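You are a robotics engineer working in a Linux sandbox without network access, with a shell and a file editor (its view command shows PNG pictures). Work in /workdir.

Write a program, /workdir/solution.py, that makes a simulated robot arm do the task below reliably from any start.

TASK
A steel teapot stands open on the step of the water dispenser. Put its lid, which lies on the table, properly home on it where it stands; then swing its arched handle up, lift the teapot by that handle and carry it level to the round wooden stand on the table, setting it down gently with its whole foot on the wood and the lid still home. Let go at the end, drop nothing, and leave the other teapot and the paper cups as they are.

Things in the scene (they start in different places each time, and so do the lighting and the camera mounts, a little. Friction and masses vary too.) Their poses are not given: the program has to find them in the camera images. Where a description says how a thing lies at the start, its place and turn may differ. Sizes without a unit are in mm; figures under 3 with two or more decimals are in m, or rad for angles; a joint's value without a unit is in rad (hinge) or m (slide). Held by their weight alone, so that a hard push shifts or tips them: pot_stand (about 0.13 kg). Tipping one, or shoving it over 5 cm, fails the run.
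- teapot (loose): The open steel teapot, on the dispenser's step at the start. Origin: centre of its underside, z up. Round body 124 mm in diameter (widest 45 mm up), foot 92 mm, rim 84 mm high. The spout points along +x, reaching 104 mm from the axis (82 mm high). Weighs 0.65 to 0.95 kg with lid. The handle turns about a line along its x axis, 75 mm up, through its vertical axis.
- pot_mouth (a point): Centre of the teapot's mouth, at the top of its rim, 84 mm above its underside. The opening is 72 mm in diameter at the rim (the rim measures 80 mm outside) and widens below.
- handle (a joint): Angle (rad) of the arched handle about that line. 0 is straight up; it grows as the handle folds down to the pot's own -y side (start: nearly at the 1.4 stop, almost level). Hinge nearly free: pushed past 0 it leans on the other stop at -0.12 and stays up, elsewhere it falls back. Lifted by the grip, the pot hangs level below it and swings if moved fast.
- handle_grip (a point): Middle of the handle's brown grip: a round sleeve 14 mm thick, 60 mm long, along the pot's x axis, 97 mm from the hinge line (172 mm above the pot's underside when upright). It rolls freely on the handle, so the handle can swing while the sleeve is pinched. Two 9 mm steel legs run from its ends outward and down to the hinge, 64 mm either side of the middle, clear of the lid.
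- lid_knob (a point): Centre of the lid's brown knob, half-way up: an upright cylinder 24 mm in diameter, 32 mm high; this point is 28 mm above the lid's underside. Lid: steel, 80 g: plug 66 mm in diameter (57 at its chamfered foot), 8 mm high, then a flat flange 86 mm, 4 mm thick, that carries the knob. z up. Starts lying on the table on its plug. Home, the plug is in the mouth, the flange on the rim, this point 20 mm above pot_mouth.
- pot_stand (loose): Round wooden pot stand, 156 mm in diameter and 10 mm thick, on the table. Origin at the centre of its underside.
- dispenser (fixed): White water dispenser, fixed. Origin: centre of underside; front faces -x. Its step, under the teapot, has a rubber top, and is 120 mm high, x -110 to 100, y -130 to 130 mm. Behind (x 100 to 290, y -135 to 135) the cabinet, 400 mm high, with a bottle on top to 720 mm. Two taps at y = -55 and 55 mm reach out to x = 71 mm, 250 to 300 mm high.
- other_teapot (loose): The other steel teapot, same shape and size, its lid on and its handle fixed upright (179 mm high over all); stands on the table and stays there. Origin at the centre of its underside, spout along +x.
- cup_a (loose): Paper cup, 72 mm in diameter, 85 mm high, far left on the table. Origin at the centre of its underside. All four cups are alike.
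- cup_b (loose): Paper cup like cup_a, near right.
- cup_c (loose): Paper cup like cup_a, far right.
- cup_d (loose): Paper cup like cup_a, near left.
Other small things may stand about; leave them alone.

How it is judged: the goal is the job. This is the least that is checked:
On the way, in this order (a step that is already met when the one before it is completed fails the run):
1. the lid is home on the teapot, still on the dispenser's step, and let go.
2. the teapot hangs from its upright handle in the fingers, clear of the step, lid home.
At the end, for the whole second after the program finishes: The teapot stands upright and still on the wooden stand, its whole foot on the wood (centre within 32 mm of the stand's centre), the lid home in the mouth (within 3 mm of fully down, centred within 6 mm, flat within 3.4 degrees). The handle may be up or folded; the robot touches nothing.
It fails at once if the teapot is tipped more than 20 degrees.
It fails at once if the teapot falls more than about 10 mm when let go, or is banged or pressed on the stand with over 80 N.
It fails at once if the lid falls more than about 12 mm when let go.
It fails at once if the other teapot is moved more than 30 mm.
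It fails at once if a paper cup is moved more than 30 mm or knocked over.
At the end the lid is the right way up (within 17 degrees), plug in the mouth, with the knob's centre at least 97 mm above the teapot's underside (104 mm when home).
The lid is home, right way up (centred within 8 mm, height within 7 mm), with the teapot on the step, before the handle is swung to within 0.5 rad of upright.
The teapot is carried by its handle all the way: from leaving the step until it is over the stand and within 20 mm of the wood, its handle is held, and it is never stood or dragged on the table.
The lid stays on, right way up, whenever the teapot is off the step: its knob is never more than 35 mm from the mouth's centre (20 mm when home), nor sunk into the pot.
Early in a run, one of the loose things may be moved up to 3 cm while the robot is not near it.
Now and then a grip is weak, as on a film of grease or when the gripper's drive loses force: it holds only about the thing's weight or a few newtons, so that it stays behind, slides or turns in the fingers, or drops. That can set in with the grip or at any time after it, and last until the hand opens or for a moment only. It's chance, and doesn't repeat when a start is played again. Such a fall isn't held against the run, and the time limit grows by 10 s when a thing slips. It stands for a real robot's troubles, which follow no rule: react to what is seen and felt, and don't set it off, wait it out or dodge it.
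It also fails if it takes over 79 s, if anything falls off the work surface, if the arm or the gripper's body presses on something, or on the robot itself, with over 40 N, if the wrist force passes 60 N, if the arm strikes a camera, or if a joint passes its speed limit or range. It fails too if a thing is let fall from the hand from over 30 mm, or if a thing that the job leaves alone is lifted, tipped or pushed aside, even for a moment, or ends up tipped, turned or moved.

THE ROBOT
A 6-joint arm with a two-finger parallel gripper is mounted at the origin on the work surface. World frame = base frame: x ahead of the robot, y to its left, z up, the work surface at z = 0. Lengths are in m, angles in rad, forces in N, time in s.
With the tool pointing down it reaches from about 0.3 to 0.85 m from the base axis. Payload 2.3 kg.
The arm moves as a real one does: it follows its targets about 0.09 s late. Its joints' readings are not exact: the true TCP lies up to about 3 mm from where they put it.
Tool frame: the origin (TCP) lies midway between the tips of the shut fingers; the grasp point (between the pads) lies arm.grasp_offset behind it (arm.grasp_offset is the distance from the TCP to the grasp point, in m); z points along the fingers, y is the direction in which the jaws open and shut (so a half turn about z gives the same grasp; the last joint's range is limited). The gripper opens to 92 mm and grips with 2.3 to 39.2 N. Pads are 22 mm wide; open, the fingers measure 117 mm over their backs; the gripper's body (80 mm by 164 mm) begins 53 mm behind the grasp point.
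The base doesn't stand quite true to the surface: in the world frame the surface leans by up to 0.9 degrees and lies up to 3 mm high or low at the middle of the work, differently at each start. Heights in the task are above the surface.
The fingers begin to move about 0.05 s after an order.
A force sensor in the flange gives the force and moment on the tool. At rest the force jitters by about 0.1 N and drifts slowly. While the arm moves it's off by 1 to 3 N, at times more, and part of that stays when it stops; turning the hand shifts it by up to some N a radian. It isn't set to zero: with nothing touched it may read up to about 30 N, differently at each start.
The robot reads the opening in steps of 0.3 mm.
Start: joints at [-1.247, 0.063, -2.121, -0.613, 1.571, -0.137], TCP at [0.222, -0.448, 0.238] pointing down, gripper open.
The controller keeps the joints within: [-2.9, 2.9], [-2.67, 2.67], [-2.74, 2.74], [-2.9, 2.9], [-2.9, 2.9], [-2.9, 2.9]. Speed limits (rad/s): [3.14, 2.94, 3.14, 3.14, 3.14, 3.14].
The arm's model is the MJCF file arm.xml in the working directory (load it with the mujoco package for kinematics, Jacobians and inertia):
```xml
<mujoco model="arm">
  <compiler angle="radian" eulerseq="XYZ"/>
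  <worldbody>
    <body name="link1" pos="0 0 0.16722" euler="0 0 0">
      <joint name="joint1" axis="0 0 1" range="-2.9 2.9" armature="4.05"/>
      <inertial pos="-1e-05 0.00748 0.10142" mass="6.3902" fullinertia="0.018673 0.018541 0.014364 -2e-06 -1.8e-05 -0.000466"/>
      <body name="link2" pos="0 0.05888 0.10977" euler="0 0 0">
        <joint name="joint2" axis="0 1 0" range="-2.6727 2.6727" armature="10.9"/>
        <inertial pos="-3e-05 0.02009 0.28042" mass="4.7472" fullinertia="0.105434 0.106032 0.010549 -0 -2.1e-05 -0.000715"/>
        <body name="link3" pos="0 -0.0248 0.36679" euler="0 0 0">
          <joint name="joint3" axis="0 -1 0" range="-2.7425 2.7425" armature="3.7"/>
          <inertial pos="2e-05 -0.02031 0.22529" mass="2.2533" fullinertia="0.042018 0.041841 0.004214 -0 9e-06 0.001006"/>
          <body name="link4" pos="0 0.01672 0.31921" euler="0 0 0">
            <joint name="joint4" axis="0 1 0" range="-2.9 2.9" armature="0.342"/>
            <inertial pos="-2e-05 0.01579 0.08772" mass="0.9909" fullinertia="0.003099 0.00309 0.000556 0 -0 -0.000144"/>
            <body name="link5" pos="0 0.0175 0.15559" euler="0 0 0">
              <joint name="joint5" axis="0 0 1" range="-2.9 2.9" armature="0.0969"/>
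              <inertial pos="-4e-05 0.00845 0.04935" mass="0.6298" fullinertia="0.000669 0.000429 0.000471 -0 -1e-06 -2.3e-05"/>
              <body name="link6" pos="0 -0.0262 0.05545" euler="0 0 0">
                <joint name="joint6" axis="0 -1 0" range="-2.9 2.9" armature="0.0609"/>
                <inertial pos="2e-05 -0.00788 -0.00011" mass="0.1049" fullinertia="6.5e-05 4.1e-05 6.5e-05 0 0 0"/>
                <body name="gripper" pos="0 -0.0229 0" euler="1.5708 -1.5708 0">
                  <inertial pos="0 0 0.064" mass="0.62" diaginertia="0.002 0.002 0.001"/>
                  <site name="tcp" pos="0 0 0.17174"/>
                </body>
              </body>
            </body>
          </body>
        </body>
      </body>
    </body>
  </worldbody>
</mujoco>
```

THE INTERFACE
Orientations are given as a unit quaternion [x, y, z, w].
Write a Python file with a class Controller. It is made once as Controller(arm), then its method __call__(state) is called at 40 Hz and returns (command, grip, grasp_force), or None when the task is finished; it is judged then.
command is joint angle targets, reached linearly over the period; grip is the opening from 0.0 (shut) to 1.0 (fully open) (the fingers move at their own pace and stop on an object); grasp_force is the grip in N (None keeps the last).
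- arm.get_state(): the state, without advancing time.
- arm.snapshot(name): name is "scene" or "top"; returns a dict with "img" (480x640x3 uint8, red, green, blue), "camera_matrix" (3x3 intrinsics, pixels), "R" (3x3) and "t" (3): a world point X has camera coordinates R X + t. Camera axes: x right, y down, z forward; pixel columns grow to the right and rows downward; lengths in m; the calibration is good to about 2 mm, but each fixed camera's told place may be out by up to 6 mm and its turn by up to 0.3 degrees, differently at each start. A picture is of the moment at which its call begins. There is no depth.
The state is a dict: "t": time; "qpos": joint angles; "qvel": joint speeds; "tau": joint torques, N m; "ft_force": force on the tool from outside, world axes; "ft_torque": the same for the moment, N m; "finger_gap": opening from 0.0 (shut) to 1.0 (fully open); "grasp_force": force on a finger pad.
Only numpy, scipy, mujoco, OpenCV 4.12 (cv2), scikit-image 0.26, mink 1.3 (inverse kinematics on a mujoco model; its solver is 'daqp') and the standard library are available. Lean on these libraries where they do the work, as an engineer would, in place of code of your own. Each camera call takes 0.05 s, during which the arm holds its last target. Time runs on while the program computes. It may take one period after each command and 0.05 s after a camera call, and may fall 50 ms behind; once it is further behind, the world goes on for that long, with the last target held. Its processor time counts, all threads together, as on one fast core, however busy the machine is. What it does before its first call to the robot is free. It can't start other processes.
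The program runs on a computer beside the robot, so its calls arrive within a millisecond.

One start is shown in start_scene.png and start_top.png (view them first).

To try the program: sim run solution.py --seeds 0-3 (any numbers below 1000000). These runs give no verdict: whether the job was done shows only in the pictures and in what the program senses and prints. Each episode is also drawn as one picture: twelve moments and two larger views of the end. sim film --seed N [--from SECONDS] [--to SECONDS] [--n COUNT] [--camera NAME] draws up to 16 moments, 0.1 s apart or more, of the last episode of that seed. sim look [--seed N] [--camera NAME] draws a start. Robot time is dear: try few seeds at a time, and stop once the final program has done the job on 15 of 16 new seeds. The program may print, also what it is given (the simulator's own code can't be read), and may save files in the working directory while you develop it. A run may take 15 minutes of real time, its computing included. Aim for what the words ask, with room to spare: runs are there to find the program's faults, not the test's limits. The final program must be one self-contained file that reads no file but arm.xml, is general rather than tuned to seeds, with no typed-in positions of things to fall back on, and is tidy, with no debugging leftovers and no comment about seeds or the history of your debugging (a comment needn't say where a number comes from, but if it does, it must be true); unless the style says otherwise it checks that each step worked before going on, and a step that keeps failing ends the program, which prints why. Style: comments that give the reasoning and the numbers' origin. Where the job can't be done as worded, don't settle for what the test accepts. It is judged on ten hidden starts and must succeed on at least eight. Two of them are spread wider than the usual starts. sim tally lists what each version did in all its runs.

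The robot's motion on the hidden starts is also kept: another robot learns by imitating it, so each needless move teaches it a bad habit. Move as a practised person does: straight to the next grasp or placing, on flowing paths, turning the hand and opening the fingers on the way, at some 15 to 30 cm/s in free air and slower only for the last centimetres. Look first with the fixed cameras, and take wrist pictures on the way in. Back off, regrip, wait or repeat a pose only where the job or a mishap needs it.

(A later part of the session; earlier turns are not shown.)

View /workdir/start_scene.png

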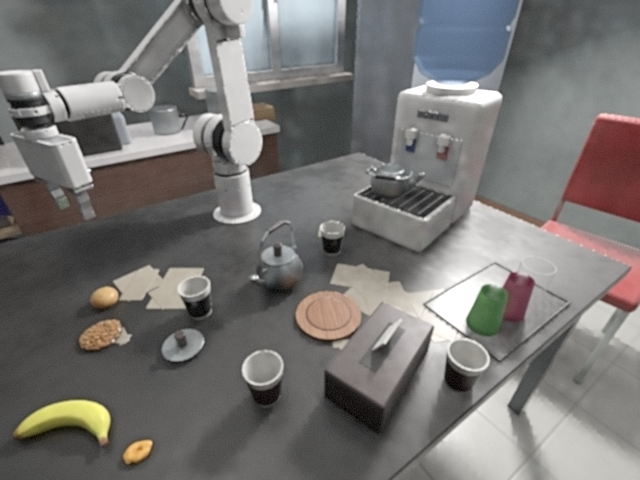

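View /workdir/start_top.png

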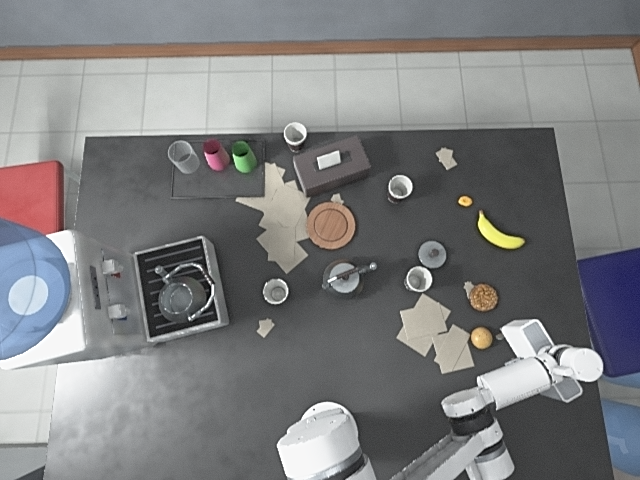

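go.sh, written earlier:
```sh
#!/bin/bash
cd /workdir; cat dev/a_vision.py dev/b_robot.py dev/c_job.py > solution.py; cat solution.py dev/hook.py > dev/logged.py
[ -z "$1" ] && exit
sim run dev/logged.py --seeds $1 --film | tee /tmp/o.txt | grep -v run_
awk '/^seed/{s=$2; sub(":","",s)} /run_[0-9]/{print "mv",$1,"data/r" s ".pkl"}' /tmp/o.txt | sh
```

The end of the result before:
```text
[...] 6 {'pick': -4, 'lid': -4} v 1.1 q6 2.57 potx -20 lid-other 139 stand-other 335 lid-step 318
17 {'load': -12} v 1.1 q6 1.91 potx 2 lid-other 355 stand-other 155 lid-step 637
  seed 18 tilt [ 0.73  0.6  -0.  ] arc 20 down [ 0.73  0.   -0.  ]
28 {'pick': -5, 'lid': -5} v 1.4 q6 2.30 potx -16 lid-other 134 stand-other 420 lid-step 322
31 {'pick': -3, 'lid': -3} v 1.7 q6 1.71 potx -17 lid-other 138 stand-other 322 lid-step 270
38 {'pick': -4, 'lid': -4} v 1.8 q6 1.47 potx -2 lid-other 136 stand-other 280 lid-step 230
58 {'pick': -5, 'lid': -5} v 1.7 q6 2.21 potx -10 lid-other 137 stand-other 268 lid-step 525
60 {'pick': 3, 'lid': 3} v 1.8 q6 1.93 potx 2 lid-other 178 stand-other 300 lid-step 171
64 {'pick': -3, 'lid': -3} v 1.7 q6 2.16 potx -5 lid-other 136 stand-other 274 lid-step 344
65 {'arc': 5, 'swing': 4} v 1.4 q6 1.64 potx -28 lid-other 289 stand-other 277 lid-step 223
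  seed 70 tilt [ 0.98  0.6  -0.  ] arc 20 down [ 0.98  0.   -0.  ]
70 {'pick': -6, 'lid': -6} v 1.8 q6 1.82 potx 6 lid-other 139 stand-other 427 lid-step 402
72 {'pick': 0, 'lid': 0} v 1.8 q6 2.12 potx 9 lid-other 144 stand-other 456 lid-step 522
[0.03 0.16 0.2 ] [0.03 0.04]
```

```bash
cd /workdir; cat dev/fault.txt dev/miss.txt; cat dev/go.sh; cat solution.py | sed -n 1,520p
```

```bash
cd /workdir; cat solution.py | sed -n 521,900p
```

```bash
cd /workdir; cat solution.py | sed -n '901,$p'
```

```text
None
None
#!/bin/bash
cd /workdir; cat dev/a_vision.py dev/b_robot.py dev/c_job.py > solution.py; cat solution.py dev/hook.py > dev/logged.py
[ -z "$1" ] && exit
sim run dev/logged.py --seeds $1 --film | tee /tmp/o.txt | grep -v run_
awk '/^seed/{s=$2; sub(":","",s)} /run_[0-9]/{print "mv",$1,"data/r" s ".pkl"}' /tmp/o.txt | sh
"""Put the lid on the open teapot, swing its handle up and carry it to the wooden stand.

Seeing: every thing is a set of 3-D outlines that are slid over the two cameras' pictures until
they fit. The first pair of pictures also corrects the cameras' poses and gives the table's lean.
Later pictures follow things that were moved, and measure the held lid against the mouth.

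Moving: paths are straight legs with rounded corners, kept clear of a simple model of the scene.
Contacts are found by the wrist force and grips are watched by the fingers' gap and force.
After a mishap the arm stands back, finds teapot and lid again, and goes on from there.
"""
import itertools
from collections import deque, namedtuple
from dataclasses import dataclass

import cv2
import mink
import mujoco
import numpy as np
from scipy.optimize import least_squares
from scipy.signal import fftconvolve
from scipy.spatial.transform import Rotation
from skimage.feature import peak_local_max

cv2.setNumThreads(1)  # all threads' time is charged, so more of them gain nothing

# Sizes from the task sheet (m, rad).
STEP_Z = 0.120
STAND_Z = 0.010
RIM_Z = 0.084
PLUG_H = 0.008
FLANGE_Z = 0.012       # top of the lid's flange above the lid's underside
HOME_Z = RIM_Z - PLUG_H   # the lid's underside above the teapot's, when home
LID_PLAY = 0.005       # 3 mm between plug and mouth, and 2 for the error of measuring it
HINGE_Z = 0.075
HANDLE_R = 0.097
FOLDED, LEANING = 1.4, -0.12   # the handle's two stops
CUP_Z = 0.085
FULL_GAP = 0.092
BOX = np.array([0.205, 0.110, 0.088])   # the tissue box, measured in the pictures

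UP = np.array([0.0, 0.0, 1.0])


class GiveUp(Exception):
    """A step cannot be done; the message says why."""


def rot_z(yaw):
    """Rotation matrix (or a stack of them) about the vertical."""
    c, s = np.cos(yaw), np.sin(yaw)
    o = np.zeros_like(c)
    return np.stack([c, -s, o, s, c, o, o, o, o + 1], -1).reshape(np.shape(yaw) + (3, 3))


def place(points, pose):
    """Points of a thing's own frame in the world; a thing's pose is (x, y, z, yaw)."""
    return np.asarray(points) @ rot_z(pose[3]).T + pose[:3]


def grip_point(angle):
    """Middle of the handle's grip in the teapot's frame."""
    return np.array([0.0, -HANDLE_R * np.sin(angle), HINGE_Z + HANDLE_R * np.cos(angle)])


# ----------------------------------------------------------------------------------------
# Outlines: what each thing looks like, as 3-D curves along which the picture has contrast
# ----------------------------------------------------------------------------------------

@dataclass
class Curve:
    """kind: 'bright' or 'dark' inside (to the left of the tangent), 'edge' of either sign,
    a bright 'ridge' or a dark 'valley'. The picture is probed `reach` metres to either side,
    and at least a pixel."""
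    points: np.ndarray
    tangents: np.ndarray
    kind: str
    reach: float = 0.0
    weight: float = 1.0
    channel: str = "grey"
    contrast: float = 30.0   # grey levels that earn half the full score


def circle(radius, centre, kind, n=40, **options):
    a = np.arange(n) * 2 * np.pi / n
    ring = np.c_[np.cos(a), np.sin(a), 0 * a]
    return Curve(radius * ring + centre, np.cross(UP, ring), kind, **options)


def polyline(corners, kind, spacing=0.006, **options):
    points, tangents = [], []
    for a, b in itertools.pairwise(np.asarray(corners, float)):
        length = np.linalg.norm(b - a)
        n = max(1, round(length / spacing))
        points.append(a + np.outer((np.arange(n) + 0.5) / n, b - a))
        tangents.append(np.tile((b - a) / length, (n, 1)))
    return Curve(np.vstack(points), np.vstack(tangents), kind, **options)


def rectangle(size, z, kind, **options):
    signs = [(1, 1), (-1, 1), (-1, -1), (1, -1), (1, 1)]
    return polyline([(i * size[0] / 2, j * size[1] / 2, z) for i, j in signs], kind, 0.008,
                    **options)


def lid_outline(z=0.0):
    """The flange's edge, and the knob, which is darker than the steel to either side."""
    return [circle(0.043, (z + FLANGE_Z) * UP, "edge"),
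            polyline(np.outer((z + 0.010, z + 0.034), UP), "valley", 0.003, reach=0.017,
                     weight=0.4, contrast=20)]


def pot_outline(angle, lidded):
    """The legs' bends and the ball at the spout's tip were measured in averaged pictures."""
    bends = [(0.064, 0.0), (0.064, 0.054), (0.050, 0.082), (0.030, HANDLE_R)]
    legs = [polyline([(side * x, -r * np.sin(angle), HINGE_Z + 0.002 + r * np.cos(angle))
                      for x, r in bends], "ridge", reach=0.007) for side in (1, -1)]
    body = circle(0.063, 0.043 * UP, "edge", weight=0.5)
    spout = circle(0.0094, (0.092, 0, 0.081), "bright", n=12, weight=0.5)
    return (POT_LID[:1] if lidded else RIM) + legs + [body, spout]


LID = lid_outline()
POT_LID = lid_outline(HOME_Z)
RIM = [circle(0.038, RIM_Z * UP, "ridge", reach=0.0047)]
CUP = [circle(0.036, CUP_Z * UP, "bright"), circle(0.033, CUP_Z * UP, "ridge", reach=0.0047)]
STAND = [circle(0.078, STAND_Z * UP, "bright", n=60, channel="red", reach=0.004, contrast=15)]
# The black mat inside the step's white border, measured in the pictures.
MAT = [rectangle((0.190, 0.238), STEP_Z, "dark", contrast=60)]
TISSUE_BOX = [rectangle(BOX, BOX[2], "bright", channel="mauve", reach=0.009, contrast=4),
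              rectangle(BOX, BOX[2], "edge", contrast=15)]


class View:
    """One camera's picture, with the means to score outlines against it."""

    PLAN_CORNER = np.array([0.15, -0.65])   # the plan views cover what the arm can reach
    PLAN_SIZE = np.array([0.85, 1.45])

    def __init__(self, shot):
        self.K, self.R, self.t = shot["camera_matrix"], shot["R"], shot["t"]
        # The exposure drifts, so every picture is brought to the same mean brightness.
        gain = 125 / max(shot["img"][::4, ::4].mean(), 1.0)
        rgb = cv2.GaussianBlur(shot["img"].astype(np.float32) * float(gain), (0, 0), 0.6)
        r, g, b = cv2.split(cv2.blur(rgb, (3, 3)))
        # Mauve: a little redder than grey, without the yellow of wood or paper.
        mauve = np.clip(r - g, 0, 8) * ((r - g < 25) & (g - b < 5) & (b < r + 2))
        self.images = {"rgb": rgb, "grey": cv2.cvtColor(rgb, cv2.COLOR_RGB2GRAY),
                       "red": r - g, "mauve": cv2.blur(mauve, (3, 3))}
        self.free = np.ones(rgb.shape[:2], np.float32)   # 0 where the robot is in the way

    @property
    def eye(self):
        return -self.R.T @ self.t

    def project(self, points):
        p = np.asarray(points) @ (self.K @ self.R).T + self.K @ self.t
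        return p[..., :2] / p[..., 2:]

    def pixel_size(self, point):
        return (self.R[2] @ point + self.t[2]) / self.K[0, 0]

    def at_height(self, pixel, z):
        """The point at height z that is seen at a pixel."""
        ray = self.R.T @ np.linalg.solve(self.K, np.r_[pixel, 1.0])
        return self.eye + ray * (z - self.eye[2]) / ray[2]

    def hide(self, points):
        """Leave the convex body with these corners out of all scores."""
        cv2.fillConvexPoly(self.free, cv2.convexHull(self.project(points).round().astype(np.int32)), 0)

    def image_for(self, curve):
        return self.images["rgb" if curve.kind == "edge" else curve.channel]

    @staticmethod
    def sample(image, pixels):
        return cv2.remap(image, pixels.astype(np.float32), None, cv2.INTER_LINEAR,
                         borderMode=cv2.BORDER_REPLICATE)

    def share_in_view(self, outline, pose):
        points = place(np.vstack([curve.points for curve in outline]), pose)
        return self.sample(self.free, self.project(points)[None]).mean()

    def score(self, outline, poses):
        """How well the picture shows an outline at each pose, up to 1. Contrast saturates,
        so that much faint evidence outweighs one glint on the steel."""
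        poses = np.atleast_2d(poses)
        turn = rot_z(poses[:, 3]).transpose(0, 2, 1)
        total = 0.0
        for curve in outline:
            points = curve.points @ turn + poses[:, None, :3]
            pixels = self.project(points)
            along = self.project(points + 0.001 * curve.tangents @ turn) - pixels
            reach = max(1.0, curve.reach / self.pixel_size(points[0, 0]))
            along *= reach / (np.hypot(along[..., :1], along[..., 1:]) + 1e-9)
            inward = along[..., ::-1] * (1, -1)
            image = self.image_for(curve)
            inside, outside = (self.sample(image, pixels + s * inward) for s in (1, -1))
            step = inside - outside
            if curve.kind == "edge":
                step = np.abs(step).max(-1)
            elif curve.kind == "dark":
                step = -step
            elif curve.kind in ("ridge", "valley"):
                bump = self.sample(image, pixels) - (inside + outside) / 2
                step = (bump if curve.kind == "ridge" else -bump) - np.abs(step) / 4
            evidence = step / (np.abs(step) + curve.contrast) * self.sample(self.free, pixels)
            total = total + curve.weight * evidence.mean(1)
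        return total / sum(curve.weight for curve in outline)

    def search(self, curve, count, cell=0.003, yaws=(0.0,)):
        """The likeliest poses of a level curve anywhere on the table: the picture is
        rectified to the curve's height and its gradient correlated with the curve's normals."""
        x0, y0 = self.PLAN_CORNER
        plane = np.array([[0, cell, x0], [cell, 0, y0], [0, 0, curve.points[0, 2]], [0, 0, 1]])
        warp = self.K @ np.c_[self.R, self.t] @ plane
        size = (self.PLAN_SIZE[::-1] / cell).astype(int)
        plan = cv2.warpPerspective(self.image_for(curve), warp, size, None,
                                   cv2.INTER_LINEAR | cv2.WARP_INVERSE_MAP, cv2.BORDER_REPLICATE)
        slope = np.atleast_3d(cv2.Sobel(plan, -1, 0, 1) + 1j * cv2.Sobel(plan, -1, 1, 0)) / 4
        # Squaring a direction, written as a complex number, drops its sign.
        power = 2 if curve.kind == "edge" else 1
        field = ((slope / (np.abs(slope) + curve.contrast / 2)) ** power).sum(-1)
        half = int(np.linalg.norm(curve.points[:, :2], axis=1).max() / cell) + 1
        kernels = np.zeros((len(yaws), 2 * half + 1, 2 * half + 1), np.complex64)
        normals = (-1j if curve.kind == "dark" else 1j) * (curve.tangents[:, :2] @ (1, 1j))
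        for kernel, yaw in zip(kernels, yaws):
            cells = half - np.round(curve.points @ rot_z(yaw).T / cell).astype(int)
            kernel[cells[:, 0], cells[:, 1]] = np.conj(normals * np.exp(1j * yaw)) ** power
        maps = fftconvolve(field[None], kernels, axes=(1, 2)).real[:, half:-half, half:-half]
        peaks = peak_local_max(maps.max(0), min_distance=int(0.03 / cell), num_peaks=count,
                               threshold_rel=0.2)
        return [np.array([x0 + i * cell, y0 + j * cell, 0.0, yaws[maps[:, i, j].argmax()]])
                for i, j in peaks]

    def fit(self, outline, pose, span=0.0, turn=0.0):
        """The best pose within about `span` (level) and `turn` of a guess, and its score."""
        def score(poses):
            return self.score(outline, poses)
        if span:
            poses = around(pose, span)
            pose = poses[score(poses).argmax()]
        return climb(score, pose, (0.0015, 0.0015, 0, turn))

    def sight(self, outline, pose, span=6):
        """Slide an outline up to `span` pixels across the picture to where it fits best.
        Returns the shift in pixels and the score."""
        size = self.pixel_size(place(outline[0].points.mean(0), pose))
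        per_pixel = np.c_[size * self.R[:2], (0, 0)]

        def score(shifts):
            return self.score(outline, pose + shifts @ per_pixel)
        shifts = around(np.zeros(4), span, 1.0)[:, :2]
        return climb(score, shifts[score(shifts).argmax()], (0.5, 0.5), 2)


def around(pose, span, cell=0.003):
    """A level grid of poses about a pose."""
    ticks = cell * np.arange(-round(span / cell), round(span / cell) + 1)
    return pose + np.array([(x, y, 0, 0) for x in ticks for y in ticks])


def climb(score, start, steps, halvings=3):
    """Pattern search for a maximum; `score` takes a whole batch of candidates at once."""
    moves = np.array(list(itertools.product(*[(0, -s, s) if s else (0,) for s in steps])))
    best = np.array(start, float)
    for _ in range(halvings + 1):
        for _ in range(4):
            scores = score(best + moves)
            best = best + moves[scores.argmax()]
            if scores.argmax() == 0:
                break
        moves = moves / 2
    return best, scores.max()


def find_round(top, side, outline, avoid=(), merit=lambda pose: 0.0, keep=6):
    """Round things of one kind, as (score, pose), best first. Lids and cups are much alike
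    from above; the side view agrees only if the height is right too. It is allowed 18 mm,
    which covers the two cameras' errors before they are calibrated."""
    guesses = [guess for guess in top.search(outline[0], 4 * keep)
               if all(np.linalg.norm(guess[:2] - other[:2]) > 0.05 for other in avoid)]
    guesses.sort(key=lambda guess: -top.score(outline, guess)[0] - merit(guess))
    found = []
    for guess in guesses[:keep]:
        pose, score = top.fit(outline, guess)
        found.append((score + merit(pose) + side.score(outline, around(pose, 0.018)).max(), pose))
    return sorted(found, key=lambda entry: -entry[0])


def find_lids(top, side, z, avoid):
    """Lids with their underside at height z. From above, a lid is even, colourless steel
    round a dark knob, which tells it from the biscuit, the cups and the step's stripes."""
    knob = [circle(0.012, (z + 0.036) * UP, "dark", n=24, contrast=60)]
    steel = np.vstack([circle(r, (z + FLANGE_Z) * UP, "edge", n=24).points for r in (0.027, 0.036)])

    def merit(pose):
        colours = top.sample(top.images["rgb"], top.project(place(steel, pose))[None])[0]
        grey = colours.mean(1) + 1
        uneven = np.median(np.abs(grey / np.median(grey) - 1))
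        tint = max(0.0, np.ptp(colours.mean(0)) / 40 - 0.6)
        return top.score(knob, pose)[0] - 2 * uneven - tint
    return [entry for entry in find_round(top, side, lid_outline(z), avoid, merit, 4) if entry[0] > 0.9]


def find_dispenser(top, side):
    """Pose of the middle of the step, +x toward the cabinet."""
    guesses = top.search(MAT[0], 5, cell=0.006, yaws=np.arange(0, np.pi, np.pi / 30))
    pose, score = max((top.fit(MAT, guess, 0.006, 0.02) for guess in guesses), key=lambda fit: fit[1])
    if score < 0.35:
        raise GiveUp("the dispenser's step is not to be seen")

    def blue_of_bottle(candidate):
        pixels = side.project(place([(0.2, 0, z) for z in (0.46, 0.49, 0.52)], candidate))
        colour = side.sample(side.images["rgb"], pixels[None])[0]
        return np.mean(colour[:, 2] - colour[:, 0])
    # The mat is the same after a half turn; the blue bottle tells which end is the back.
    return max((pose, pose + (0, 0, 0, np.pi)), key=blue_of_bottle)


def find_pot(view, outline, guess, span):
    """Pose and score of a teapot near a guess: the round parts give a few likely centres,
    and the handle and spout choose among them and give the yaw."""
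    round_parts = [c for c in outline if np.allclose(c.points.mean(0)[:2], 0, atol=1e-3)]
    centres = around(guess, span)
    likely = centres[np.argsort(-view.score(round_parts, centres))[:6]]
    poses = np.array([(*c[:3], yaw) for c in likely for yaw in np.arange(0, 2 * np.pi, 0.06)])
    return view.fit(outline, poses[view.score(outline, poses).argmax()], turn=0.03)


def find_box(top, side):
    """Pose of the tissue box, which is redder than the table, and its score."""
    guesses = top.search(TISSUE_BOX[0], 3, cell=0.008,
                         yaws=np.arange(0, np.pi, np.pi / 20))
    def both(poses):
        return top.score(TISSUE_BOX, poses) + side.score(TISSUE_BOX[:1], poses)
    return max((climb(both, g, (0.006, 0.006, 0, 0.05), 1) for g in guesses), key=lambda f: f[1])


def calibrate(views, marks, hand):
    """Correct the told camera poses and find the table's plane, by bundle adjustment.

    marks: (point, pixel in each view) for things whose height above the table is point[2];
    hand: (point, pixel in the top view), which ties the result to the arm's own readings.
    Returns each camera's (R, t) and the table's height as coefficients of (1, x, y).
    """
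    guesses = np.array([point for point, _ in marks])
    seen = np.array([pixels for _, pixels in marks])
    middle = guesses[:, :2].mean(0)
    # Standard deviations, about half the sheet's bounds: turn and place of each camera,
    # then the table's height and slopes.
    prior = np.r_[2 * ([0.0026] * 3 + [0.003] * 3), 0.002, 0.008, 0.008]

    def unpack(x):
        cameras = []
        for view, error in zip(views, (x[:15] * prior)[:12].reshape(2, 6)):
            R = Rotation.from_rotvec(error[:3]).as_matrix() @ view.R
            cameras.append((R, -R @ (view.eye + error[3:])))
        height, *slope = x[12:15] * prior[12:]
        return cameras, np.r_[height - middle @ slope, slope]

    def residuals(x):
        cameras, table = unpack(x)
        points = guesses + np.c_[0.003 * x[15:].reshape(-1, 2), table[0] + guesses[:, :2] @ table[1:]]
        points = np.vstack([points, hand[0]])
        rays = [(points @ R.T + t) @ view.K.T for view, (R, t) in zip(views, cameras)]
        pixels = np.stack([ray[:, :2] / ray[:, 2:] for ray in rays], 1)
        # Outlines are found to about 0.4 pixel; the hand has the arm's own error on top.
        return np.r_[x[:15], (pixels[:-1] - seen).ravel() / 0.4, (pixels[-1, 0] - hand[1]) / 0.6]

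    result = least_squares(residuals, np.zeros(15 + 2 * len(marks)), loss="huber", f_scale=2.0,
                           ftol=1e-3, max_nfev=12)
    return unpack(result.x)


# ----------------------------------------------------------------------------------------
# The arm. A hand pose is (x, y, z, yaw, lean, pitch): the point between the pads, a heading,
# the tool's lean about that heading and then its pitch about the jaws' line (0, 0 is straight
# down). Whatever lean and pitch are, the pads lie flat on a rod that points along the heading.
# ----------------------------------------------------------------------------------------

DT = 0.025


def hand_rotation(pose):
    return Rotation.from_euler("ZXY", pose[..., 3:] + (0, np.pi, 0)).as_matrix()


def moved(pose, offset):
    return pose + np.r_[offset, 0, 0, 0]


def withdrawn(pose, distance):
    """The pose drawn back along the fingers."""
    return moved(pose, -distance * hand_rotation(pose)[:, 2])


def first_joint(points):
    """The first joint's angle for a wrist at these points: it lies 68 mm left of the arm's plane."""
    x, y = points[..., 0], points[..., 1]
    return np.arctan2(y, x) - np.arcsin(0.068 / np.hypot(x, y))


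def cylinder(a, b, radius, rings=2, n=12):
    """Points on a cylinder whose axis, from a to b, lies along a coordinate axis."""
    across = np.eye(3)[np.asarray(a) == np.asarray(b)]
    angles = np.arange(n) * 2 * np.pi / n
    ring = radius * np.c_[np.cos(angles), np.sin(angles)] @ across
    return np.vstack([ring + centre for centre in np.linspace(a, b, rings)])


def block(low, high, counts=(2, 2, 2)):
    """A grid of points that fills a box."""
    return np.array(list(itertools.product(*map(np.linspace, low, high, counts))))


class Kinematics:
    """Forward and inverse kinematics, and what the arm hides from a camera."""

    # The links' bulk in their own frames, laid over the pictures until it matched.
    LINKS = [("link2", cylinder((0, 0.02, 0), (0, 0.02, 0.37), 0.05)),
             ("link2", cylinder((0, -0.1, 0.367), (0, 0.07, 0.367), 0.06)),
             ("link3", cylinder((0, -0.02, 0), (0, -0.02, 0.32), 0.04)),
             ("link4", cylinder((0, -0.12, 0), (0, 0.045, 0), 0.037)),
             ("link4", cylinder((0, 0.0175, 0.03), (0, 0.0175, 0.19), 0.037)),
             ("link5", cylinder((0, -0.055, 0.0555), (0, 0.056, 0.0555), 0.036))]

    def __init__(self, grasp_offset):
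        model = mujoco.MjModel.from_xml_path("arm.xml")
        self.grasp_offset = grasp_offset
        self.read, self.ordered, self.trial = (mink.Configuration(model) for _ in range(3))
        self.task = mink.FrameTask("tcp", "site", position_cost=1.0, orientation_cost=0.3)

    def frame(self, qpos):
        """The point between the pads and the tool's rotation."""
        self.read.update(qpos)
        site = self.read.data.site("tcp")
        R = site.xmat.reshape(3, 3).copy()
        return site.xpos - self.grasp_offset * R[:, 2], R

    def converge(self, configuration, pose, iterations):
        """Step a configuration toward a pose; returns whether it got there."""
        R = hand_rotation(pose)
        tcp = pose[:3] + self.grasp_offset * R[:, 2]
        self.task.set_target(mink.SE3.from_rotation_and_translation(mink.SO3.from_matrix(R), tcp))
        for _ in range(iterations):
            step = mink.solve_ik(configuration, [self.task], 1.0, "daqp", damping=1e-6)
            configuration.integrate_inplace(step, 1.0)
        return np.linalg.norm(self.task.compute_error(configuration)[:3]) < 0.003

    def solve(self, pose):
        """Joint targets for a pose near the last one."""
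        if not self.converge(self.ordered, pose, 2):
            raise GiveUp("the path leads out of the arm's reach")
        return self.ordered.q

    def reaches(self, pose):
        """Whether the arm gets to a pose with the elbow still well bent and the last joint
        inside its range. The search starts from a half-stretched arm that points at the pose."""
        bearing = np.arctan2(pose[1], pose[0])
        self.trial.update(np.array([bearing, 0.3, -1.7, -0.43, np.pi / 2,
                                    np.clip(bearing - pose[3], -2.8, 2.8)]))
        return (self.converge(self.trial, pose, 6)
                and self.trial.q[2] < -0.45 and abs(self.trial.q[5]) < 2.85)

    def parts(self, state):
        """Corners of the links, the gripper's body, the bracket on it and the fingers."""
        point, R = self.frame(state["qpos"])
        bodies = [(self.read.data.body(name), points) for name, points in self.LINKS]
        parts = [points @ body.xmat.reshape(3, 3).T + body.xpos for body, points in bodies]
        gap = state["finger_gap"] * FULL_GAP / 2
        hand = [block((-0.026, -0.084, -0.165), (0.026, 0.084, -0.062)),
                block((-0.042, -0.018, -0.1), (0.026, 0.018, -0.053))]
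        hand += [block((-0.012, s * gap, -0.062), (0.012, s * (gap + 0.013), 0.012)) for s in (1, -1)]
        return parts + [points @ R.T + point for points in hand]

    def hand_outline(self, view, qpos):
        """The gripper's silhouette and the wrist's cap, about the returned point. Their sizes
        were fitted to the cameras' pictures."""
        point, R = self.frame(qpos)
        corners = block((-0.022, -0.0805, -0.163), (0.022, 0.0805, -0.068)) @ R.T + point
        hull = cv2.convexHull(view.project(corners).astype(np.float32), returnPoints=False)[:, 0]
        centre = point - 0.15 * R[:, 2]
        return [polyline(corners[np.r_[hull, hull[0]]] - centre, "edge", 0.008),
                circle(0.0283, -0.122 * R[:, 2], "edge", n=30, weight=0.7)], centre


# ----------------------------------------------------------------------------------------
# Paths
# ----------------------------------------------------------------------------------------

FREE_SPEED = 0.30
TURN_ARM = 0.16   # m of travel that a radian of turning counts as: 1.9 rad/s at most
INNER_RADIUS = 0.41   # paths bend round the base: near 0.36 m the elbow is at its limit
MARGIN = 0.025    # room to keep from everything, where the path's two ends leave that much

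# The hand as points in the tool's frame, about the point between the pads.
HAND = np.vstack([block((-0.04, -0.082, -0.16), (0.04, 0.082, -0.053), (4, 7, 3)),
                  block((-0.011, -0.042, -0.03), (0.011, 0.042, 0.0115), (2, 4, 2)),
                  cylinder((0, 0, -0.27), (0, 0, -0.19), 0.037, n=8)])
POT = np.vstack([cylinder((0, 0, 0), (0, 0, 0.09), 0.046), [(0, 0, 0)],
                 cylinder((0, 0, 0.025), (0, 0, 0.065), 0.062),
                 block((0.08, -0.01, 0.06), (0.104, 0.01, 0.092))])


def solid(pose, centre, half=(0, 0), radius=0.0, z=(0, 0)):
    """An upright box, cylinder or rounded box, given in the frame of the thing at `pose`."""
    return np.r_[place((*centre, 0), pose)[:2], pose[3], half, radius, pose[2] + np.array(z)]


def hand_points(path, load=()):
    """Points of the hand and of its load at each pose. The load turns with the hand but
    hangs level."""
    points = np.concatenate([HAND @ hand_rotation(path).transpose(0, 2, 1),
                             np.reshape(load, (-1, 3)) @ rot_z(path[:, 3]).transpose(0, 2, 1)], 1)
    return points + path[:, None, :3]


def forearm_points(path):
    """Points under and beside the link that joins the wrist, 209 mm up the tool's axis. It is
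    211 mm long, in the arm's plane and square to that axis, so it dips when the hand tilts."""
```

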